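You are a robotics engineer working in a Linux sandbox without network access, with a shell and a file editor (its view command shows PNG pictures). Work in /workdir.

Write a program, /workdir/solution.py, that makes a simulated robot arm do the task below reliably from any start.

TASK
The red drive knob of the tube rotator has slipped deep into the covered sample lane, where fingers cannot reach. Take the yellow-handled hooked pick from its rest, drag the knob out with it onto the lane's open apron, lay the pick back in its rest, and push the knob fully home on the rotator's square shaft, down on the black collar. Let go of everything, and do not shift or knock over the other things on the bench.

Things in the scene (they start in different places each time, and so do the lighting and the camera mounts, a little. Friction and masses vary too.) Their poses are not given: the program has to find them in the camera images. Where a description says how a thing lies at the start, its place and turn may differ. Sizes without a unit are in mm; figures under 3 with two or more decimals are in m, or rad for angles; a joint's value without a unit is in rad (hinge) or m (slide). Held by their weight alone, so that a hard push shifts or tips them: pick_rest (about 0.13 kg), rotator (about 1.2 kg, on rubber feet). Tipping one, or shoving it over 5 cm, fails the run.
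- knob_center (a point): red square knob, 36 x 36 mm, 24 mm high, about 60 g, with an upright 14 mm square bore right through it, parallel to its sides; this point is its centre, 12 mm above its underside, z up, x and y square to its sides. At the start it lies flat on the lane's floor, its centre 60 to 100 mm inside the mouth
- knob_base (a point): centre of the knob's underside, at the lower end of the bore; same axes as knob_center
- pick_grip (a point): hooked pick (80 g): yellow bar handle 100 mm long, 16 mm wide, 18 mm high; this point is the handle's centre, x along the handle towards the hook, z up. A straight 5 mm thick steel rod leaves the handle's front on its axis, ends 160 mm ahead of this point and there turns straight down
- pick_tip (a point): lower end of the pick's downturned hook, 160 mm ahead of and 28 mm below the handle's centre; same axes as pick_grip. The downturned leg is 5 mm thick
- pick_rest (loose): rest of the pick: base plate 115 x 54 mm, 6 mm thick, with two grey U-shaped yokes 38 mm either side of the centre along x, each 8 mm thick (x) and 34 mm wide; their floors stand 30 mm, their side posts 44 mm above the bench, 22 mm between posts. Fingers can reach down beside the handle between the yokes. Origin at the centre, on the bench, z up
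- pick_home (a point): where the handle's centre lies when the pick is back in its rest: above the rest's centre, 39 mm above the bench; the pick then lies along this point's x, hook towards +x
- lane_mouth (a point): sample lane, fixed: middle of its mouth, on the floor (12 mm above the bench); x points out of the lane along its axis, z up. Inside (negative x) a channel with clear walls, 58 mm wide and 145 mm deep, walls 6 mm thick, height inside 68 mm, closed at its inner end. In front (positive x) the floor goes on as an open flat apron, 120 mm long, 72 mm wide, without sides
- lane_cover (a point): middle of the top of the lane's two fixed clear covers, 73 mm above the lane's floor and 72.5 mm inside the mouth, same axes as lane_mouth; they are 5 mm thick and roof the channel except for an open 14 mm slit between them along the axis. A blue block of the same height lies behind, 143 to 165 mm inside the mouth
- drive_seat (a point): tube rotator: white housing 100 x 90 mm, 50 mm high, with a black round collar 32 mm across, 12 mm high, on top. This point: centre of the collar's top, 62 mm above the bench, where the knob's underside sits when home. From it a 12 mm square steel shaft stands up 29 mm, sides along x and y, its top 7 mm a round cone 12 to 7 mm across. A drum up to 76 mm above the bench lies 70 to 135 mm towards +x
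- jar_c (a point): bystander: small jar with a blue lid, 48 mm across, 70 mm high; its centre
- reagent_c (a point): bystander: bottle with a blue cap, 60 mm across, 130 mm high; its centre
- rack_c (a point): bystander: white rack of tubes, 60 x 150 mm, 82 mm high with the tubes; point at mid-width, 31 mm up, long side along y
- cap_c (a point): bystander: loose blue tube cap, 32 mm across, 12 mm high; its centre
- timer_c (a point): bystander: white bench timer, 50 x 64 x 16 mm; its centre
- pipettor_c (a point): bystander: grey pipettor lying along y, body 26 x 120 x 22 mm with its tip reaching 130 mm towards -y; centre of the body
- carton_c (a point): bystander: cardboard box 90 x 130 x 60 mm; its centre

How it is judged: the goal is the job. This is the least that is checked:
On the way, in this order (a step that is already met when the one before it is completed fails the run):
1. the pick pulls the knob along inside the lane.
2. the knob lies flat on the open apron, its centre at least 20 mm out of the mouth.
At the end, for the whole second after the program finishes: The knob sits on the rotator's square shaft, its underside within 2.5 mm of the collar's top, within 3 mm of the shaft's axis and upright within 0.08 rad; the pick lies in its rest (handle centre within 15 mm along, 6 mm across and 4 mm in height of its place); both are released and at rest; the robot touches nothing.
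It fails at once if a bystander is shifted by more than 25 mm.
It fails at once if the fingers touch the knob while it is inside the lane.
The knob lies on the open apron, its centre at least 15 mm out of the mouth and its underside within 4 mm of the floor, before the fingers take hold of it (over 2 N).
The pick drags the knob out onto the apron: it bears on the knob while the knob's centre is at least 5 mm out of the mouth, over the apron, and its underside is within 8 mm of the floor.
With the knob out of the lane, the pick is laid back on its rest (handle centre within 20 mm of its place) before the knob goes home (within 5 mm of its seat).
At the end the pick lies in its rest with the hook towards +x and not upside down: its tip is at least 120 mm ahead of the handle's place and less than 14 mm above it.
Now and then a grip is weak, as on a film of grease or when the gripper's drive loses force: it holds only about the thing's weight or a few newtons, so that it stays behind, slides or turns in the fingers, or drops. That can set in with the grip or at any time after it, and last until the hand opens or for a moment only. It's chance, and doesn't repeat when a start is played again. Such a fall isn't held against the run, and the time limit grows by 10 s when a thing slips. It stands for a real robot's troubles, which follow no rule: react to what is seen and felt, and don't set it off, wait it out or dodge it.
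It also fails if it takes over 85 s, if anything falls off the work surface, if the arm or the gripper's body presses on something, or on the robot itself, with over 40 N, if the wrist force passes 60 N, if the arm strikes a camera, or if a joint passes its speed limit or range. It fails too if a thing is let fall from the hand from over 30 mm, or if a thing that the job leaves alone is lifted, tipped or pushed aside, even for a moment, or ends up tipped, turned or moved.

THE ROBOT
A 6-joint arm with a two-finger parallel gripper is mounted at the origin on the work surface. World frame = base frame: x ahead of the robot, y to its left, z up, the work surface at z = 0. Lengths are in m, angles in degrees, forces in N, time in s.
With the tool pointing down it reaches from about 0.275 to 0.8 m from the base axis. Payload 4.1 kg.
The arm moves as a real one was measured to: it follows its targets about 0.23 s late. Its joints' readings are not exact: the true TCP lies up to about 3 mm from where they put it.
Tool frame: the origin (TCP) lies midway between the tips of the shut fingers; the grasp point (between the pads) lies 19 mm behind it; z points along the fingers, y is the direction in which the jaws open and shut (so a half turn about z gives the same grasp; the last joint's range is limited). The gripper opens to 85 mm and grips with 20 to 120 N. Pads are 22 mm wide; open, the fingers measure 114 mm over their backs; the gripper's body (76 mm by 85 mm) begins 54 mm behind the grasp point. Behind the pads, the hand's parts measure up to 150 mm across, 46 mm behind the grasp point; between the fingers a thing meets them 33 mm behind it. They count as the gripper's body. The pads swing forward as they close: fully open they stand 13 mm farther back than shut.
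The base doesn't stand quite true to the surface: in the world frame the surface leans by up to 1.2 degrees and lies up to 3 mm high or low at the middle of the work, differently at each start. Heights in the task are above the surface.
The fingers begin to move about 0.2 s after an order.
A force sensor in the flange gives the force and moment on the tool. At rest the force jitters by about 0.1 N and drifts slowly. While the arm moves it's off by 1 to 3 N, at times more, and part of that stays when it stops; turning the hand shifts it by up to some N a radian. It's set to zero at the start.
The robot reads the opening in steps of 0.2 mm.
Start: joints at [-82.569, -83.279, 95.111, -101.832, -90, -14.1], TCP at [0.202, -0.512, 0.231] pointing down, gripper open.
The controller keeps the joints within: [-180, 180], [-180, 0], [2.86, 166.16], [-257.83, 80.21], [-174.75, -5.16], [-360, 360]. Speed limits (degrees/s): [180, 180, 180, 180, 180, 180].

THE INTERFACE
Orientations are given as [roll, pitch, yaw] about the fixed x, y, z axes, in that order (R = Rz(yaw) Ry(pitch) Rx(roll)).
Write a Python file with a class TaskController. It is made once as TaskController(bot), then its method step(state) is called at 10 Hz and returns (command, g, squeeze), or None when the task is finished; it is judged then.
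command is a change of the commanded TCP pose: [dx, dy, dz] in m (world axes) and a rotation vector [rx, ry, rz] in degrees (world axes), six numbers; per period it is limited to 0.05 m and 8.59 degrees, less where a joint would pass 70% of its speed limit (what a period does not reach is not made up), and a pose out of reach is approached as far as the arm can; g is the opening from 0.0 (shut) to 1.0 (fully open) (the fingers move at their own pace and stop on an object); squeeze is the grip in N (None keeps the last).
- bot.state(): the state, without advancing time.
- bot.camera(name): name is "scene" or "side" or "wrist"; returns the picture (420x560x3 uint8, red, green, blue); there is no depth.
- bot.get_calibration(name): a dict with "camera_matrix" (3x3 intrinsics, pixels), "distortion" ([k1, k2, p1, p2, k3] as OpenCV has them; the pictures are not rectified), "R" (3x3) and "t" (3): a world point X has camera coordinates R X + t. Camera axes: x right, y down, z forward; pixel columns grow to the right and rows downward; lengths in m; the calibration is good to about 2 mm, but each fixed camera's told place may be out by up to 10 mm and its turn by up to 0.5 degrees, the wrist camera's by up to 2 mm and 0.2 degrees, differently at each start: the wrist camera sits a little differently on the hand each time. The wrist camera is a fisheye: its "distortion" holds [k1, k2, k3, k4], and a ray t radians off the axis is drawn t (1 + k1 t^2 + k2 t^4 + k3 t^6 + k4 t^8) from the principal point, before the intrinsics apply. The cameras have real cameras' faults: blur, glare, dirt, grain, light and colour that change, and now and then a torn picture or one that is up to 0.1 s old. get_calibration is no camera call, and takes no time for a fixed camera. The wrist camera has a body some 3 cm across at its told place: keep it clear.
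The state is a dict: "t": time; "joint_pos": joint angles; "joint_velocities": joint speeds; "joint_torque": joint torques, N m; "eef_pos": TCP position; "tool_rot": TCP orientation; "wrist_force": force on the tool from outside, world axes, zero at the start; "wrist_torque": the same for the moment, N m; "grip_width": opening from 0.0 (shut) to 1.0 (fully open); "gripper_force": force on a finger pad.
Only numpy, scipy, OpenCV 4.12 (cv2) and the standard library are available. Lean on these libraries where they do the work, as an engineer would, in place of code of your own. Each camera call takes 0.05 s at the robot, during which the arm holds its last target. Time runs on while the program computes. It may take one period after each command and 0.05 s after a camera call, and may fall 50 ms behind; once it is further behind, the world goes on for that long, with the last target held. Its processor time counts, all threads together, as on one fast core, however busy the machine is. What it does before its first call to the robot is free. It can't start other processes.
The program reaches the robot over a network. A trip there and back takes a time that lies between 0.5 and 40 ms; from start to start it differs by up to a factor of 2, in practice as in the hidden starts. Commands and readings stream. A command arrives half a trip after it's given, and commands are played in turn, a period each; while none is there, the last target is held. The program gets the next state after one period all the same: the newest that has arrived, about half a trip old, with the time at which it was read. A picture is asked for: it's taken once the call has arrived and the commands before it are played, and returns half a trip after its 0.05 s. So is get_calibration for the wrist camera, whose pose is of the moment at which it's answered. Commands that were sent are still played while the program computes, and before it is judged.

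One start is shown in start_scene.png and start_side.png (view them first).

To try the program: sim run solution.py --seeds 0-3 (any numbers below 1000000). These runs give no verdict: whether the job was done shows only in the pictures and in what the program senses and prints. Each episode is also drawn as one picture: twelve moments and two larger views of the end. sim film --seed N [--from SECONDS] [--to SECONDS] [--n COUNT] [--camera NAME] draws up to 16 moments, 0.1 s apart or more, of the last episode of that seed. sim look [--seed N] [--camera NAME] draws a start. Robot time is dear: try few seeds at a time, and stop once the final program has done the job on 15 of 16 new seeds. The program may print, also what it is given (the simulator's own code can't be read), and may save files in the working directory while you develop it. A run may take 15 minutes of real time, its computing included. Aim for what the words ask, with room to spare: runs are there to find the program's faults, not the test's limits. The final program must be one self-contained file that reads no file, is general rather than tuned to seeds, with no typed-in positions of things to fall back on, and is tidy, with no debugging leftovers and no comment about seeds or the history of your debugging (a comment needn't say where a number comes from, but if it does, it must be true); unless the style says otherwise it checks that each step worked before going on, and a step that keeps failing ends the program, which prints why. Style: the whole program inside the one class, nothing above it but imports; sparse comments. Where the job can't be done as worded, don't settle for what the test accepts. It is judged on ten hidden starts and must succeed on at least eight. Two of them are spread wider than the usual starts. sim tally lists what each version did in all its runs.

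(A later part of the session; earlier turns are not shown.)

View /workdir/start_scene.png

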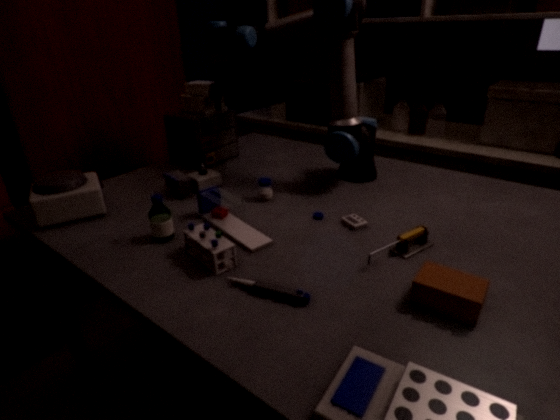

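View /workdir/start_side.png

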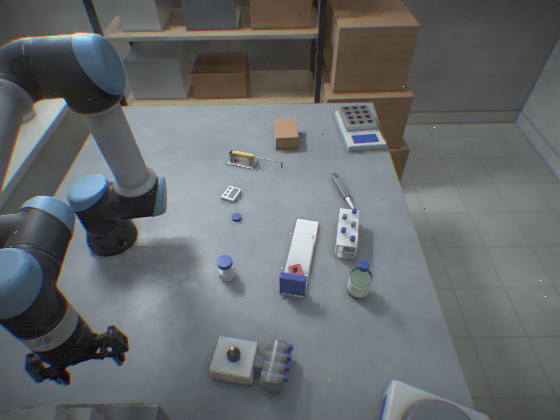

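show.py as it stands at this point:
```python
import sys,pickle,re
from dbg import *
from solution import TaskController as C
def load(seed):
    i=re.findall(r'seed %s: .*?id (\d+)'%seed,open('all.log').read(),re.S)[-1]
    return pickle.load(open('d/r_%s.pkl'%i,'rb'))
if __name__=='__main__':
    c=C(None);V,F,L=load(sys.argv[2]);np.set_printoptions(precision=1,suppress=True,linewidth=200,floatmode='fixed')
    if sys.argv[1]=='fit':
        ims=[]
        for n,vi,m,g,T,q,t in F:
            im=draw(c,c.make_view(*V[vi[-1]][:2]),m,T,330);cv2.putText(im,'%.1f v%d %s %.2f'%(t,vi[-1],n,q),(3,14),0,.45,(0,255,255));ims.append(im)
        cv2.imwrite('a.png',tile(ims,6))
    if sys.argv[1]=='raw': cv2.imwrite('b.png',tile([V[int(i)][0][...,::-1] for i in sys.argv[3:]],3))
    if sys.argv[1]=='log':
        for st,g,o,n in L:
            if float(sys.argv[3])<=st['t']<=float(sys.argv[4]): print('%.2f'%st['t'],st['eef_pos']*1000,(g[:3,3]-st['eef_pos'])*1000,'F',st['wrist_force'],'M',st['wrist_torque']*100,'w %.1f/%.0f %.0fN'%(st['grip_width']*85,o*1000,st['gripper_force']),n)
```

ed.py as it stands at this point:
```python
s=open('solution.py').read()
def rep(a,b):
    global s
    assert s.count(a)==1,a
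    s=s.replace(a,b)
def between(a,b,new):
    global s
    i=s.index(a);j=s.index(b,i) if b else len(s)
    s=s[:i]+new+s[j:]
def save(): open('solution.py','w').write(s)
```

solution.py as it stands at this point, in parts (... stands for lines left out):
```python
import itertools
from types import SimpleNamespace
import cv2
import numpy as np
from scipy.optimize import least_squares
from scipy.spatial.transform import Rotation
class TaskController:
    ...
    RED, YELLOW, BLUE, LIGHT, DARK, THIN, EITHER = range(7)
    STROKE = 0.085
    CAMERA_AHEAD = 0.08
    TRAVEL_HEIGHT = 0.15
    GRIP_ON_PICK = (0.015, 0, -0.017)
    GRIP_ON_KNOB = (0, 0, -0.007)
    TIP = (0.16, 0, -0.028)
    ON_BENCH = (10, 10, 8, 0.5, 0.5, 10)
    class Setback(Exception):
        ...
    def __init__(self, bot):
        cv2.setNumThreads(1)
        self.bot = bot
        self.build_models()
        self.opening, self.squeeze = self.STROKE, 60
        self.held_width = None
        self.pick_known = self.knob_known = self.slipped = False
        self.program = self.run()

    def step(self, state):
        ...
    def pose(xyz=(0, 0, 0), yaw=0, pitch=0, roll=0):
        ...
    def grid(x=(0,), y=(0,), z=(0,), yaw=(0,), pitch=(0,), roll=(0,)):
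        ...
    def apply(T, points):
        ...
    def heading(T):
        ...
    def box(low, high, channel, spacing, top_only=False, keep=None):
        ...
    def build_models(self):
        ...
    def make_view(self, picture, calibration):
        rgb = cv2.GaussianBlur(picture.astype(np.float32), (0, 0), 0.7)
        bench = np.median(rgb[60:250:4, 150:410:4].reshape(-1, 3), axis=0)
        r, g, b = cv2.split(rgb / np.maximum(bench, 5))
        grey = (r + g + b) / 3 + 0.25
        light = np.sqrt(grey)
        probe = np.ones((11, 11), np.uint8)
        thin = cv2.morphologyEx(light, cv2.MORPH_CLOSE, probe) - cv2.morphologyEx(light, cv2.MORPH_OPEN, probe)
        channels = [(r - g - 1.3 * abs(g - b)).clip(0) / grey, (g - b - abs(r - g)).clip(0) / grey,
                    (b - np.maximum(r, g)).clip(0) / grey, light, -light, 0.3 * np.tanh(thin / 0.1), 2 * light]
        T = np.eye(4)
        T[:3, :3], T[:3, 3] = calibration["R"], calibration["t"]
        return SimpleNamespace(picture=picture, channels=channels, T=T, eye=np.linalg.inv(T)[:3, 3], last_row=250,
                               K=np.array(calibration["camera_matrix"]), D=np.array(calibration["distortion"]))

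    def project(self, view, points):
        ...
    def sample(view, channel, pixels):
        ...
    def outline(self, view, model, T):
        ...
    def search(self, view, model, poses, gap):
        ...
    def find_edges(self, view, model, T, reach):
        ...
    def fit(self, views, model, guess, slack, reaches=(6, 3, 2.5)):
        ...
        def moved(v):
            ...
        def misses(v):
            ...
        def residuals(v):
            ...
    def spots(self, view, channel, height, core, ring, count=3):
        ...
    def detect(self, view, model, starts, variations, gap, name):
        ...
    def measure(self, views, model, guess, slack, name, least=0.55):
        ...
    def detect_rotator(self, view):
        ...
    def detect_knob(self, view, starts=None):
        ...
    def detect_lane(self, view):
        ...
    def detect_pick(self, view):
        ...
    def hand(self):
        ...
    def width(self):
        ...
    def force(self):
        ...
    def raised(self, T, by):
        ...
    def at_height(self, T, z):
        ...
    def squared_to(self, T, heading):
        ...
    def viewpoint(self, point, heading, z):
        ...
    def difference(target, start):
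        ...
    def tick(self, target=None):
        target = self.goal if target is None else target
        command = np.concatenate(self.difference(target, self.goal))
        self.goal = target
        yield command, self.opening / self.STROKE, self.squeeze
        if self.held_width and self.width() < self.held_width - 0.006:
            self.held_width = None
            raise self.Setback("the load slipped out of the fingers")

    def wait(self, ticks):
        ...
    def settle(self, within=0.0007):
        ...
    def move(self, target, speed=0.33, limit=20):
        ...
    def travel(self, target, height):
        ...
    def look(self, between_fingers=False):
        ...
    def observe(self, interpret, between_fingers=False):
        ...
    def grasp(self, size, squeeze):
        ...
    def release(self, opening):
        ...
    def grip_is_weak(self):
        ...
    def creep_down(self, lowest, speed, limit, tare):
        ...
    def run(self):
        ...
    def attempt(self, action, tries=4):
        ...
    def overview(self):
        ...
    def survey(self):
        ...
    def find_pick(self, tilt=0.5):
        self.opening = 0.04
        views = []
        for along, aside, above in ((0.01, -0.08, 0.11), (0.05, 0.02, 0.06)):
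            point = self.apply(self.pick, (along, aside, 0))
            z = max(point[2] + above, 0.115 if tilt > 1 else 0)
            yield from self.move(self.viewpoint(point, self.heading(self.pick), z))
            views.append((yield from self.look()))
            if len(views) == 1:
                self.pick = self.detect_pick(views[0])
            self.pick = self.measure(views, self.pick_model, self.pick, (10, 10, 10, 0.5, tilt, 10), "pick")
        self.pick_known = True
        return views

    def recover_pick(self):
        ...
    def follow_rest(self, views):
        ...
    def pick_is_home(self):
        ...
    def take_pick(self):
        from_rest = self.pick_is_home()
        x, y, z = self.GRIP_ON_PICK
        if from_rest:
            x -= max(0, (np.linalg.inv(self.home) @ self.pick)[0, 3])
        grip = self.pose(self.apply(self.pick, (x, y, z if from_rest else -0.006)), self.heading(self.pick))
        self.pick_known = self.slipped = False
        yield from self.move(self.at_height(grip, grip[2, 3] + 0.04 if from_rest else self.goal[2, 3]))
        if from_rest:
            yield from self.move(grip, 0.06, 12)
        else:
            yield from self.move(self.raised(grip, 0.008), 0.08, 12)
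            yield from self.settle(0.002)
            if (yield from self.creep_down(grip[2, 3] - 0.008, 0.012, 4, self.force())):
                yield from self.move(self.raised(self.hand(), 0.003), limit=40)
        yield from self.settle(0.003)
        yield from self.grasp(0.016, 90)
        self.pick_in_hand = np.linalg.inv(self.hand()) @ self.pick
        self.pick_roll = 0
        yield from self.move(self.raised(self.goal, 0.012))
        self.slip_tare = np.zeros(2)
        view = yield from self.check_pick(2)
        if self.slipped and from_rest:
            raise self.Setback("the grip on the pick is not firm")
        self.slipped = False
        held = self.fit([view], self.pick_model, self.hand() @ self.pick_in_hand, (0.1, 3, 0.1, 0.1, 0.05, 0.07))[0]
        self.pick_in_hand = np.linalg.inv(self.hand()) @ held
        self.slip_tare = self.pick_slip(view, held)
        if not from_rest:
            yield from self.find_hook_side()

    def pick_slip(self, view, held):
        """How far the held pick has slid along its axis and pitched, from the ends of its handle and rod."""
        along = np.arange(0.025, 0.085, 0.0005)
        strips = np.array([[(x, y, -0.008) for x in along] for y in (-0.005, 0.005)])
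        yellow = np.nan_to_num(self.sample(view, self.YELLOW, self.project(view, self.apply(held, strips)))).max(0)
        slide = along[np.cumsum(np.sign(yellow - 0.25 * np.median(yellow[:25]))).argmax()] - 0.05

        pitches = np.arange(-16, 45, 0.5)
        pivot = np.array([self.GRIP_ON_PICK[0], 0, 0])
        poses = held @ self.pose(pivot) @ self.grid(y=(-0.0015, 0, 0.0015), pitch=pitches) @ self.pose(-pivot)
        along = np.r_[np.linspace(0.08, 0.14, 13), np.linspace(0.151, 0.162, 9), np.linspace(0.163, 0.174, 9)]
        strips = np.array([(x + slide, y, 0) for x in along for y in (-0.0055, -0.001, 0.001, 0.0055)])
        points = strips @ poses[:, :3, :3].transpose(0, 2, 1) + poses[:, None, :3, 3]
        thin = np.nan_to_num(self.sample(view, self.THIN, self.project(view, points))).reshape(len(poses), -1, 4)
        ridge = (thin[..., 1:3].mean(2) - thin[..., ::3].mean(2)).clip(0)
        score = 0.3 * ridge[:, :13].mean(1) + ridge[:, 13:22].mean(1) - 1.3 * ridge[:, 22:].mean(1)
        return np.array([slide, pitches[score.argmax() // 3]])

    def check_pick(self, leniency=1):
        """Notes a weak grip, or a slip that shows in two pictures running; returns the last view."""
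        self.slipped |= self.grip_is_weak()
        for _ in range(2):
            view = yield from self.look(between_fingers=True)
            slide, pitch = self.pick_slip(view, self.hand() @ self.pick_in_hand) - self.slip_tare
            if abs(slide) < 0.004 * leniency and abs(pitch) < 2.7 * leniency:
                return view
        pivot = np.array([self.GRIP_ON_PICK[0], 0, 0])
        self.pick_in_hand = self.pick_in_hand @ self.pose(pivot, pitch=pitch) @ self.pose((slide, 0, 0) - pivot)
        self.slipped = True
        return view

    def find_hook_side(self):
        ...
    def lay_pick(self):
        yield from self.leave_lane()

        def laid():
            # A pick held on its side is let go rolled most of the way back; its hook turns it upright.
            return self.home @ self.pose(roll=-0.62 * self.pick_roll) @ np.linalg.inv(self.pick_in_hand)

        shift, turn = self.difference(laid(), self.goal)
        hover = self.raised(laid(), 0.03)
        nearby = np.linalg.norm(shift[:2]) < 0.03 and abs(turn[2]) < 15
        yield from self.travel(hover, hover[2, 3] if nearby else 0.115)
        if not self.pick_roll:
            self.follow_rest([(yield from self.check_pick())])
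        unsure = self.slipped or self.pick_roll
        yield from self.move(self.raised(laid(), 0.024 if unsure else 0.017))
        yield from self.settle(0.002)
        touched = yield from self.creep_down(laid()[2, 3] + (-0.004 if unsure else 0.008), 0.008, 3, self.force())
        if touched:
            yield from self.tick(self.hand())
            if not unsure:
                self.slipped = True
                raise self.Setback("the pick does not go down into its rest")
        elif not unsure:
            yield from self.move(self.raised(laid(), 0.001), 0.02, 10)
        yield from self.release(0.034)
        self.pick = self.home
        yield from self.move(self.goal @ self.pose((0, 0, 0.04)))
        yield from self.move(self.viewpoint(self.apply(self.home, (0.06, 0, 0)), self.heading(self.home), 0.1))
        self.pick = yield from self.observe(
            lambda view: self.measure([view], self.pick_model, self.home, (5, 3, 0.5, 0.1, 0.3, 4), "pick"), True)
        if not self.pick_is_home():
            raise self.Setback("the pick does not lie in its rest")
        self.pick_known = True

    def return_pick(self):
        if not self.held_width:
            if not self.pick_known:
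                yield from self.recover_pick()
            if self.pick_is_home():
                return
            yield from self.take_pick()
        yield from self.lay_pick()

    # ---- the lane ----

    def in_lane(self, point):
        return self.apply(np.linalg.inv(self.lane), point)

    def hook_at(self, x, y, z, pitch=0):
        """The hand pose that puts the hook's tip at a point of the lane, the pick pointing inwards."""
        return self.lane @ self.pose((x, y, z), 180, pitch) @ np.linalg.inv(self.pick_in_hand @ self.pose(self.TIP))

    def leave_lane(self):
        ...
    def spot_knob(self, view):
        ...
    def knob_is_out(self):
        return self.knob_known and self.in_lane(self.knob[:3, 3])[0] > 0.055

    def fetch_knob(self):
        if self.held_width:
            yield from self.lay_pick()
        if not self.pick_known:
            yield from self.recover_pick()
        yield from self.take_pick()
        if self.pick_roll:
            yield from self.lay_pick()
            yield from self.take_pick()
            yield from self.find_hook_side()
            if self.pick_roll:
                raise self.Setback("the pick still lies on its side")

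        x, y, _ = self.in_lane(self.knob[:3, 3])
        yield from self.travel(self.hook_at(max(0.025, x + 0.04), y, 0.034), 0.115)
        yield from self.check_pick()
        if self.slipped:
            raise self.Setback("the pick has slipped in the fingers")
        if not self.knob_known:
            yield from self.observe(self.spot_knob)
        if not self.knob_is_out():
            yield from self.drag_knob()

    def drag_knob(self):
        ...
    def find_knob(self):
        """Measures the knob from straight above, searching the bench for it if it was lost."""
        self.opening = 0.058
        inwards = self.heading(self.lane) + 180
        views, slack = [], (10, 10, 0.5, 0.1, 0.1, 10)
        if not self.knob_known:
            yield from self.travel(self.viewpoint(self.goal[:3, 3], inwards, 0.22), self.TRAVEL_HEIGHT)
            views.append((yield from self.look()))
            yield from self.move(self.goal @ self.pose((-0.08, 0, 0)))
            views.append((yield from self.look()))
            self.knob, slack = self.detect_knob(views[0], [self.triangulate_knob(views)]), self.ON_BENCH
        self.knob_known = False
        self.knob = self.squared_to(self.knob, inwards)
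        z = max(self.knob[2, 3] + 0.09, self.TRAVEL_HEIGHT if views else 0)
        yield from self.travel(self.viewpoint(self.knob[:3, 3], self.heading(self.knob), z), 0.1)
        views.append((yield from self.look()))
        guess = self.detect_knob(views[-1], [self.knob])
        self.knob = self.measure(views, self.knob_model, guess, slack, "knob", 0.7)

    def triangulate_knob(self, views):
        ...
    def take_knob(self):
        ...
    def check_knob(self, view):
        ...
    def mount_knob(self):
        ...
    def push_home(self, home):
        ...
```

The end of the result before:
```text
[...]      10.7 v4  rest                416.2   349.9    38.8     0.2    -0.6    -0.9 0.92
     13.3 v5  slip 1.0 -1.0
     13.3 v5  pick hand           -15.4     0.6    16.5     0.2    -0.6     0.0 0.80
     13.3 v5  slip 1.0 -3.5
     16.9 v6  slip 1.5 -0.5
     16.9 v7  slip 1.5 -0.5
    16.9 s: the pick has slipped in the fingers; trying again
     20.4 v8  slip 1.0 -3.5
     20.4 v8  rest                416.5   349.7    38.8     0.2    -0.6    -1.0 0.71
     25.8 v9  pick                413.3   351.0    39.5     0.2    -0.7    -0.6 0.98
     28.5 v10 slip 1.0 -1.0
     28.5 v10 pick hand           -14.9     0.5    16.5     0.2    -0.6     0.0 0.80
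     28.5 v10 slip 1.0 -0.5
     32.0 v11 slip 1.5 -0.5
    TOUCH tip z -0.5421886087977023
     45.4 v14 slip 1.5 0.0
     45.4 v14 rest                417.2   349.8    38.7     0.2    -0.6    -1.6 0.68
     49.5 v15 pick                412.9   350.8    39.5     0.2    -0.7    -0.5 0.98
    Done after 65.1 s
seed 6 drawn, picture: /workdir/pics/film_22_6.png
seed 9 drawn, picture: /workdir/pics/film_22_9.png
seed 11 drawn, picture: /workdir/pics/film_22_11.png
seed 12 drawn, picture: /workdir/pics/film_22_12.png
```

```bash
cd /workdir; python3 - <<'E'
from show import *
c=C(None);ims=[]
for seed,i in ((6,3),(6,4),(9,3),(12,3)):
    V,F,L=load(seed)
    v=c.make_view(*V[i][:2]);T=[f[4] for f in F if f[0]=='pick'][1];x,y=c.project(v,T[None,:3,3])[0].astype(int)
    ims.append(np.hstack([cv2.resize(a[y-70:y+50,x-35:x+35],None,fx=6.5,fy=6.5) for a in (v.picture[...,::-1],cv2.cvtColor((v.channels[1]*400).clip(0,255).astype('u1'),8))]))
cv2.imwrite('b.png',tile(ims,2))
E
python3 show.py log 11 12 14
```

View /workdir/b.png

```text
12.03 [485.9 258.4  21.7] [ 0.1 -0.0 -2.4] F [2.3 1.2 1.1] M [-1.1 -0.8  0.9] w 40.0/0 0N fetch_knob/take_pick/grasp/wait
12.13 [485.9 258.4  20.3] [ 0.0 -0.0 -1.0] F [2.5 1.0 0.9] M [0.2 0.3 0.1] w 40.0/0 0N fetch_knob/take_pick/grasp/wait
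12.23 [486.0 258.4  19.8] [ 0.0 -0.0 -0.4] F [2.3 0.7 0.9] M [ 0.3 -0.4 -0.1] w 40.0/0 0N fetch_knob/take_pick/grasp/wait
12.33 [486.0 258.4  19.5] [ 0.0  0.0 -0.2] F [2.5 0.4 0.6] M [ 0.7 -1.0 -1.0] w 27.9/0 0N fetch_knob/take_pick/grasp/wait
12.43 [486.1 258.4  19.5] [-0.1 -0.0 -0.2] F [1.4 0.6 7.2] M [-9.8 31.5  0.6] w 14.3/0 90N fetch_knob/take_pick/grasp
12.53 [486.2 258.4  19.6] [-0.2 -0.1  5.7] F [1.3 0.8 5.1] M [-4.6 23.7 -0.5] w 14.3/0 88N fetch_knob/take_pick/move
12.63 [486.1 258.4  19.7] [-0.1 -0.0 11.7] F [2.7 1.0 0.4] M [ 2.7 -6.3  0.4] w 14.3/0 88N fetch_knob/take_pick/move
12.73 [485.9 258.3  21.2] [ 0.1  0.1 10.1] F [ 2.3  0.5 -1.2] M [ 0.2  0.9 -0.5] w 15.5/0 22N fetch_knob/take_pick/check_pick/look/settle
12.83 [485.9 258.4  25.1] [ 0.1 -0.0  6.2] F [ 2.2  0.8 -0.4] M [ 0.7 -0.2  0.1] w 15.5/0 20N fetch_knob/take_pick/check_pick/look/settle
12.93 [486.0 258.4  28.3] [-0.0 -0.0  3.0] F [ 1.7  1.0 -0.7] M [0.3 0.5 0.8] w 15.5/0 20N fetch_knob/take_pick/check_pick/look/settle
13.03 [486.0 258.4  30.0] [-0.0 -0.0  1.3] F [ 2.2  0.6 -0.7] M [-0.1  0.6  1.3] w 15.5/0 20N fetch_knob/take_pick/check_pick/look/settle
13.13 [486.0 258.4  30.7] [0.0 0.0 5.2] F [ 2.0  1.3 -0.7] M [-0.7 -0.0  0.9] w 15.5/0 20N fetch_knob/lay_pick/travel/move
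13.31 [485.9 258.4  31.2] [ 0.1  0.0 13.8] F [ 2.4  1.1 -1.1] M [-1.8  0.6  1.2] w 15.5/0 20N fetch_knob/lay_pick/travel/move
13.41 [485.9 258.3  32.8] [ 0.1  0.0 16.8] F [ 2.3  1.0 -1.6] M [-0.2  1.2  1.3] w 15.5/0 20N fetch_knob/lay_pick/travel/move
13.51 [485.9 258.3  37.2] [ 0.3  0.1 12.5] F [ 1.5  0.1 -0.4] M [0.1 0.0 0.4] w 15.5/0 20N fetch_knob/lay_pick/travel/move
13.61 [486.0 258.4  42.6] [0.2 0.1 7.0] F [ 1.1  0.7 -0.6] M [-0.5 -0.4  0.2] w 15.5/0 20N fetch_knob/lay_pick/check_pick/look/settle
13.71 [486.1 258.4  46.4] [0.1 0.0 3.3] F [ 2.0  0.4 -1.0] M [-0.2  1.4  1.5] w 15.5/0 20N fetch_knob/lay_pick/check_pick/look/settle
13.81 [486.1 258.5  48.2] [ 0.1 -0.0  1.4] F [ 1.6  0.9 -0.9] M [-0.4  0.8  0.1] w 15.5/0 20N fetch_knob/lay_pick/check_pick/look/settle
13.91 [486.2 258.4  49.0] [ 0.0  0.0 -2.4] F [ 2.4  0.7 -1.1] M [ 0.1  1.0 -0.5] w 15.5/0 20N fetch_knob/lay_pick/move
```

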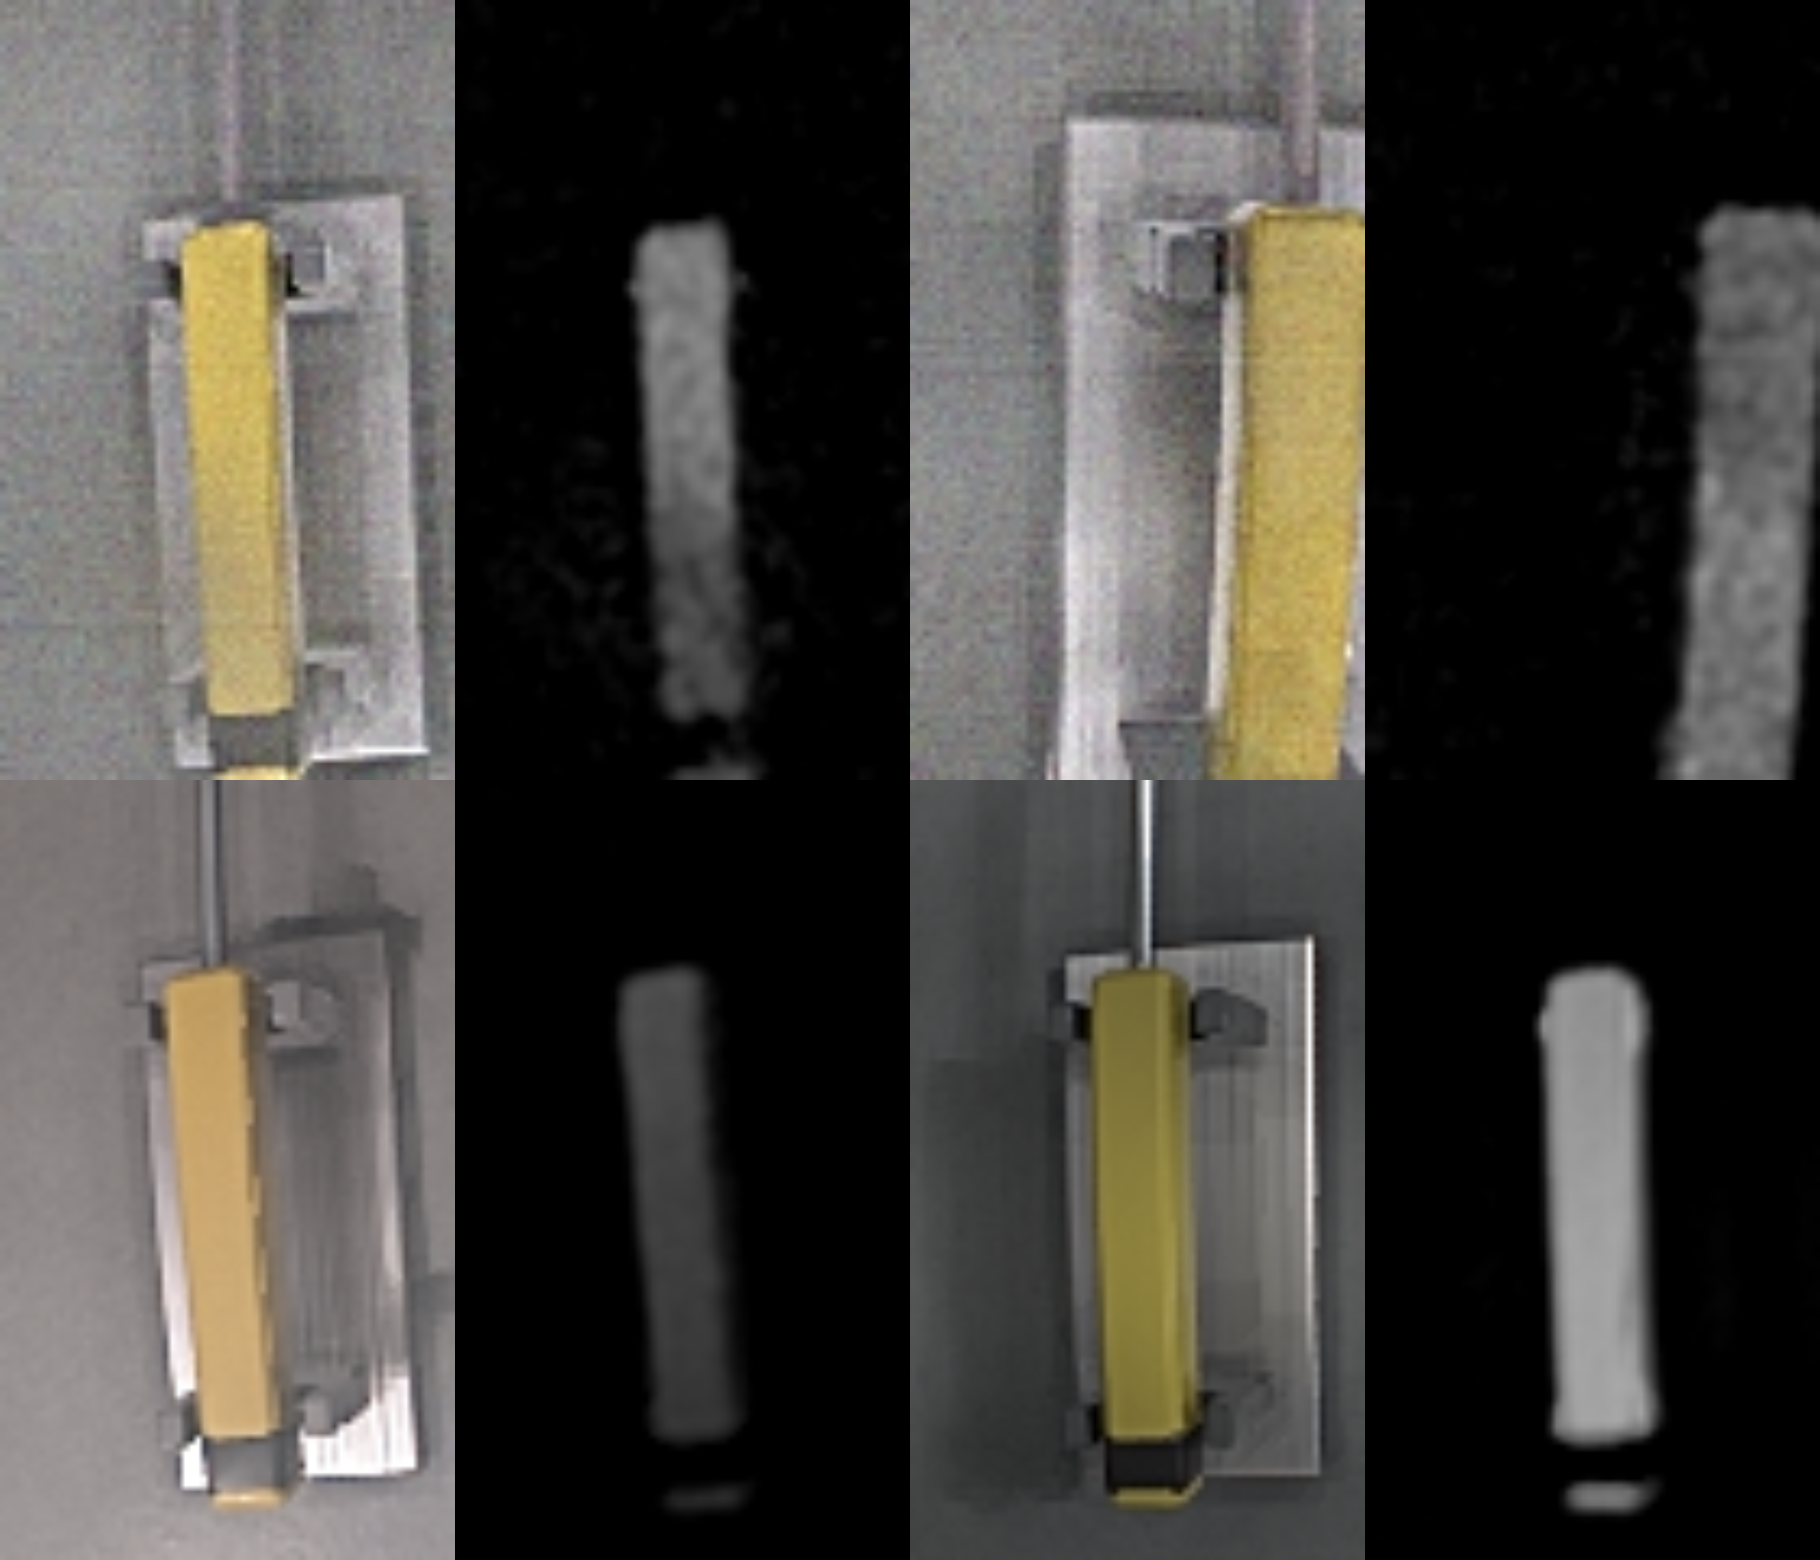

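```bash
cd /workdir; python3 - <<'E'
from ed import *
rep('''for along, aside, above in ((0.01, -0.08, 0.11), (0.05, 0.02, 0.06)):
            point = self.apply(self.pick, (along, aside, 0))''','''for along, above in ((-0.01, 0.11), (0.05, 0.06)):
            point = self.apply(self.pick, (along, 0, 0))''')
rep("(10, 10, 10, 0.5, tilt, 10)","(10, 10, 4 * len(views), 0.5, tilt, 10)")
rep("(g - b - abs(r - g))","(g - b - 0.6 * abs(r - g))")
rep("        self.slip_tare = np.zeros(2)\n        view = yield from self.check_pick(2)","        view = yield from self.check_pick()")
rep("        self.slip_tare = self.pick_slip(view, held)\n","")
rep(" - self.slip_tare","")
rep("def check_pick(self, leniency=1)","def check_pick(self, nose_up=7.5)")
rep("abs(slide) < 0.004 * leniency and abs(pitch) < 2.7 * leniency","abs(slide) < 0.0045 and -nose_up <= pitch <= 2")
rep("self.follow_rest([(yield from self.check_pick())])","self.follow_rest([(yield from self.check_pick(nose_up=3))])")
rep("return np.array([slide, pitches[score.argmax() // 3]])","return slide, pitches[score.argmax() // 3]")
rep("        unsure = self.slipped or self.pick_roll\n","        unsure = self.slipped or self.pick_roll\n        self.squeeze = 50\n")
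rep("[0] > 0.055","[0] > 0.05")
rep('''            yield from self.lay_pick()
        if not self.pick_known:
            yield from self.recover_pick()
        yield from self.take_pick()
        if self.pick_roll''','''            yield from self.lay_pick()
        if not self.knob_known:
            above = self.viewpoint(self.lane[:3, 3], self.heading(self.lane) + 180, self.TRAVEL_HEIGHT)
            yield from self.travel(above, self.TRAVEL_HEIGHT)
            yield from self.observe(self.spot_knob)
        if self.knob_is_out():
            return
        if not self.pick_known:
            yield from self.recover_pick()
        yield from self.take_pick()
        if self.pick_roll''')
rep("max(0.025, x + 0.04)","max(0.025, x + 0.075)")
rep('''        if not self.knob_known:
            yield from self.observe(self.spot_knob)
        if not self.knob_is_out():
            yield from self.drag_knob()''','''        yield from self.drag_knob()''')
rep('''            self.held_width = None
            raise''','''            self.opening, self.held_width = self.held_width + 0.022, None
            raise''')
save()
E
cat > t5.py <<'E'
from show import *
import glob
class D(C):
    def detect(s,v,m,st,var,gap,n):
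        r=sorted((s.search(v,m,x@var,gap) for x in st),key=lambda r:-r[1])
        o=[q for T,q in r if np.linalg.norm(T[:3,3]-r[0][0][:3,3])>.03 or (n=='pick' and T[:3,0]@r[0][0][:3,0]<0)]
        print(n,'%.2f/%.2f'%(r[0][1],max(o+[0])),end='  ');return r[0][0]
c=D(None)
for seed in sys.argv[1:]:
    V,F,L=load(seed);v=c.make_view(*V[0][:2]);print(seed,end=' ')
    c.knob=c.detect_knob(v);c.detect_pick(v);c.detect_rotator(v);c.detect_lane(v);c.detect_pick(c.make_view(*V[3][:2]));print()
E
python3 t5.py 1 2 3 4 5 6 7 8 9 10 11 12
cat > inj.sh <<'E'
# seed phase ticks-into-phase opening-mm duration
cat > inj_$1.txt <<F

class TaskController(TaskController):
    _n=0
    def step(s,st):
        r=super().step(st)
        if r is None: return r
        if s._n or s._L[-1][3].startswith('$2'): s._n+=1
        if s._n==$3: print('INJECT',st['t'],st['eef_pos'])
        if $3<=s._n<$3+$5 and s.held_width: return r[0],$4/85,r[2]
        return r
F
cat solution.py wrap.txt inj_$1.txt > dev_$1.py; sim run dev_$1.py --seeds $1 > o_$1.log; cat o_$1.log >> all.log; cat o_$1.log
E
sh inj.sh 8 fetch_knob/travel 10 24 4; sh inj.sh 9 fetch_knob/drag_knob 38 24 4; sh inj.sh 10 mount_knob/travel 14 44 4
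```

```text
1 knob 0.92/0.18  pick 0.64/0.51  rotator 0.91/0.37  lane 0.86/0.18  pick 0.82/0.63  
2 knob 0.60/0.08  pick 0.45/0.35  rotator 0.78/0.25  lane 0.79/0.16  pick 0.78/0.59  
3 knob 0.97/0.08  pick 0.69/0.48  rotator 0.86/0.33  lane 0.77/0.15  pick 0.76/0.59  
4 knob 0.90/0.11  pick 0.67/0.48  rotator 0.79/0.47  lane 0.76/0.23  pick 0.70/0.60  
5 knob 0.96/0.11  pick 0.62/0.45  rotator 0.81/0.35  lane 0.89/0.19  pick 0.77/0.60  
6 knob 0.71/0.09  pick 0.50/0.43  rotator 0.70/0.35  lane 0.68/0.17  pick 0.60/0.51  
7 knob 0.98/0.06  pick 0.60/0.48  rotator 0.82/0.40  lane 0.85/0.14  pick 0.82/0.62  
8 knob 0.94/0.07  pick 0.68/0.51  rotator 0.66/0.35  lane 0.80/0.16  pick 0.80/0.62  
9 knob 0.89/0.03  pick 0.39/0.23  rotator 0.78/0.34  lane 0.81/0.13  pick 0.57/0.39  
10 knob 0.97/0.05  pick 0.71/0.56  rotator 0.76/0.47  lane 0.85/0.24  pick 0.85/0.63  
11 knob 0.84/0.08  pick 0.66/0.55  rotator 0.78/0.37  lane 0.75/0.26  pick 0.72/0.60  
12 knob 0.96/0.06  pick 0.76/0.55  rotator 0.85/0.28  lane 0.92/0.27  pick 0.84/0.60  
seed 8: ran (46.08 s, 0.22 s of it while the program computed)
  peaks (forces smoothed over 0.04 s; joint_speed as a share of its limit): {'wrist_N': 4.94, 'joint_speed': 0.45}
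  printed:
    id 7645904983
      6.1 v2  knob                521.3  -106.4    23.5     0.0    -0.0    20.5 1.00
      6.1 v2  lane                504.1   -44.1    14.7     0.0     0.6   104.8 0.96
      8.3 v3  pick                347.1   378.1    41.9     0.1     0.0   -11.9 1.00
      9.5 v4  pick                347.4   377.9    42.8     0.1    -0.0   -11.9 1.00
      9.5 v4  rest                350.0   377.2    42.2     0.1    -0.0   -12.1 0.90
     12.4 v5  slip 0.5 -0.5
     12.4 v5  pick hand           -15.6     1.0    16.7     0.0     0.0     0.0 0.95
    INJECT 13.375 [0.3651298  0.3678084  0.11223804]
    14.2 s: the load slipped out of the fingers; trying again
     21.6 v8  pick                384.6   316.6    43.4    -0.1     3.3   -33.8 0.74
     22.7 v9  pick                387.7   316.3    33.9    -0.6     2.6   -33.7 0.55
     22.7 v9  rest                350.2   376.8    42.0     0.1    -0.0   -12.4 0.91
     25.9 creep False above lowest 2.0 gave [0. 0.] F [-0.2  0.3 -0.6]
    27.1 s: the fingers did not close on the thing; trying again
     30.6 v11 pick                383.3   321.2    45.0     0.1     3.4   -34.1 0.78
     31.6 v12 pick                383.5   321.3    49.8     0.0     5.4   -34.0 0.73
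     31.6 v12 rest                350.4   376.9    42.0     0.1    -0.0   -12.4 0.94
     34.7 creep False above lowest 2.0 gave [0. 0.] F [0.2 0.3 0.1]
    35.9 s: the fingers did not close on the thing; trying again
     39.4 v14 pick                383.2   321.2    44.8     0.1     3.0   -34.0 0.75
     40.5 v15 pick                383.5   321.3    49.9    -0.0     5.1   -34.0 0.72
     40.5 v15 rest                350.4   376.8    42.0     0.1    -0.0   -12.5 0.94
     43.6 creep False above lowest 2.0 gave [ 0. -0.] F [ 0.3 -0.2 -0.4]
    Giving up: the fingers did not close on the thing
seed 8 drawn, picture: /workdir/pics/film_23_8.png
1 run
seed 9: ran (60.27 s, 0.25 s of it while the program computed)
  peaks (forces smoothed over 0.04 s; joint_speed as a share of its limit): {'wrist_N': 28.35, 'joint_speed': 0.43}
  printed:
    id 7681591149
      6.1 v2  knob                470.8  -176.8    25.4    -0.0     0.0   -20.9 1.00
      6.1 v2  lane                455.7  -107.6    15.9     0.1     0.8   104.5 0.99
      8.1 v3  pick                448.6   376.8    39.2    -0.2    -0.0   -19.7 0.87
      9.3 v4  pick                448.6   376.7    39.4    -0.7    -0.2   -19.8 0.87
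      9.3 v4  rest                452.3   374.4    38.9    -0.7    -0.2   -20.2 0.68
     12.0 v5  slip 0.5 0.0
     12.0 v5  pick hand           -15.2    -0.5    16.7    -0.7    -0.1    -0.0 0.82
     14.8 v6  slip -0.5 -1.0
     16.3 v7  knob                470.9  -176.2    28.8    -0.4     0.7    68.9 0.84
    INJECT 18.6167 [0.41883448 0.03308818 0.05703268]
    19.4 s: the load slipped out of the fingers; trying again
     21.3 v8  knob                447.4   -79.7    27.4    -0.6     0.6    59.7 0.96
     23.8 v10 pick                421.7    81.0    30.9    -0.1     4.6   -79.8 0.75
     24.8 v11 pick                421.4    80.3    20.3    -0.3    -4.5   -79.6 0.79
     24.8 v11 rest                452.3   374.4    38.9    -0.7    -0.2   -20.2 0.00
     28.0 creep True above lowest 4.6 gave [0. 0.] F [-3.9 -1.7 15.5]
     29.5 v12 slip -1.0 -16.0
     29.5 v13 slip -0.5 -10.0
     29.5 v13 pick hand           -15.7    -0.2     2.3    -0.5   -14.5     0.2 0.58
       leg 0.28
       leg 0.12
     36.1 creep True above lowest 9.4 gave [0. 0.] F [0.2 0.4 5.5]
     38.6 v15 pick                447.8   374.9    39.5    -0.7    -0.2   -16.4 0.86
     41.2 v16 slip 0.0 3.5
     41.2 v17 slip 0.0 3.0
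    41.2 s: the grip on the pick is not firm; trying again
     42.2 v18 slip 0.5 0.5
     42.2 v18 rest                451.9   374.8    38.9    -0.7    -0.1   -16.6 0.57
     45.6 creep True above lowest 6.6 gave [0. 0.] F [-0.3 -0.6  3.2]
     47.4 v19 pick                449.2   376.6    39.5    -0.7    -0.2   -19.8 0.98
     50.0 v20 slip 0.5 3.5
     50.0 v21 slip 0.5 3.5
    50.0 s: the grip on the pick is not firm; trying again
     51.1 v22 slip 0.0 -1.0
     51.1 v22 rest                451.7   375.4    38.9    -0.7    -0.2   -18.9 0.47
     54.5 creep True above lowest 6.7 gave [0. 0.] F [-0.6 -0.8  5.8]
     56.2 v23 pick                449.2   376.7    39.4    -0.7    -0.2   -19.6 0.93
     58.8 v24 slip 0.5 3.5
     58.8 v25 slip 0.5 3.5
    Giving up: the grip on the pick is not firm
seed 9 drawn, picture: /workdir/pics/film_24_9.png
1 run
seed 10: ran (64.54 s, 0.24 s of it while the program computed)
  peaks (forces smoothed over 0.04 s; joint_speed as a share of its limit): {'wrist_N': 17.37, 'joint_speed': 0.45}
  printed:
    id 7735358297
      6.5 v2  knob                554.1   -82.2    22.0     0.0    -0.0   -49.0 0.96
      6.5 v2  lane                561.6    -3.0    14.9     0.1     0.4    83.0 1.00
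      8.9 v3  pick                462.4   325.4    43.4    -0.1    -0.0    -8.8 0.96
     10.1 v4  pick                462.3   325.0    45.0    -0.3     0.1    -8.8 0.88
     10.1 v4  rest                462.0   324.7    44.4    -0.3     0.1    -8.9 0.62
     12.7 v5  slip 0.5 -1.0
     12.7 v5  pick hand           -15.1     1.7    16.7    -0.3     0.1     0.0 0.80
     16.0 v6  slip 0.5 -0.5
    16.0 s: the pick has slipped in the fingers; trying again
     19.3 v7  slip 1.0 0.0
     19.3 v7  rest                461.3   324.6    44.4    -0.3     0.1    -9.3 0.57
     23.1 creep True above lowest 3.8 gave [ 0. -0.] F [-1.6 -0.9 12.8]
     24.9 v8  pick                462.7   325.4    45.0    -0.3     0.0    -8.5 0.89
     27.4 v9  slip 1.0 0.0
     27.4 v9  pick hand           -14.8     1.7    16.7    -0.3     0.1     0.1 0.78
     30.8 v10 slip 1.0 0.0
     32.5 v11 knob                554.1   -81.0    27.4    -0.2     0.4    40.8 0.84
     37.5 v12 knob                571.0    69.3    26.3    -0.2     0.4    39.8 0.88
     40.3 v13 slip 1.5 0.0
     40.3 v13 rest                462.8   325.0    44.3    -0.3     0.1    -9.5 0.53
     42.2 creep False above lowest 1.1 gave [0. 0.] F [ 0.5 -0.6  0.4]
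     44.3 v14 pick                462.3   325.0    45.0    -0.3     0.0    -8.6 0.90
     47.3 v15 knob                570.4    67.4    26.1     0.2    -0.4  -140.2 1.00
    INJECT 51.1083 [ 0.5393963  -0.02919366  0.14992894]
    51.9 s: the load slipped out of the fingers; trying again
    55.5 s: the knob is not to be seen; trying again
     59.3 v20 knob                481.2  -184.9     4.3    -0.0    -0.0   -84.1 0.64
    59.3 s: the knob does not match the pictures; trying again
     63.2 v23 knob                481.4  -184.5     4.3    -0.0    -0.1   -83.0 0.62
    Giving up: the knob does not match the pictures
seed 10 drawn, picture: /workdir/pics/film_25_10.png
1 run
```

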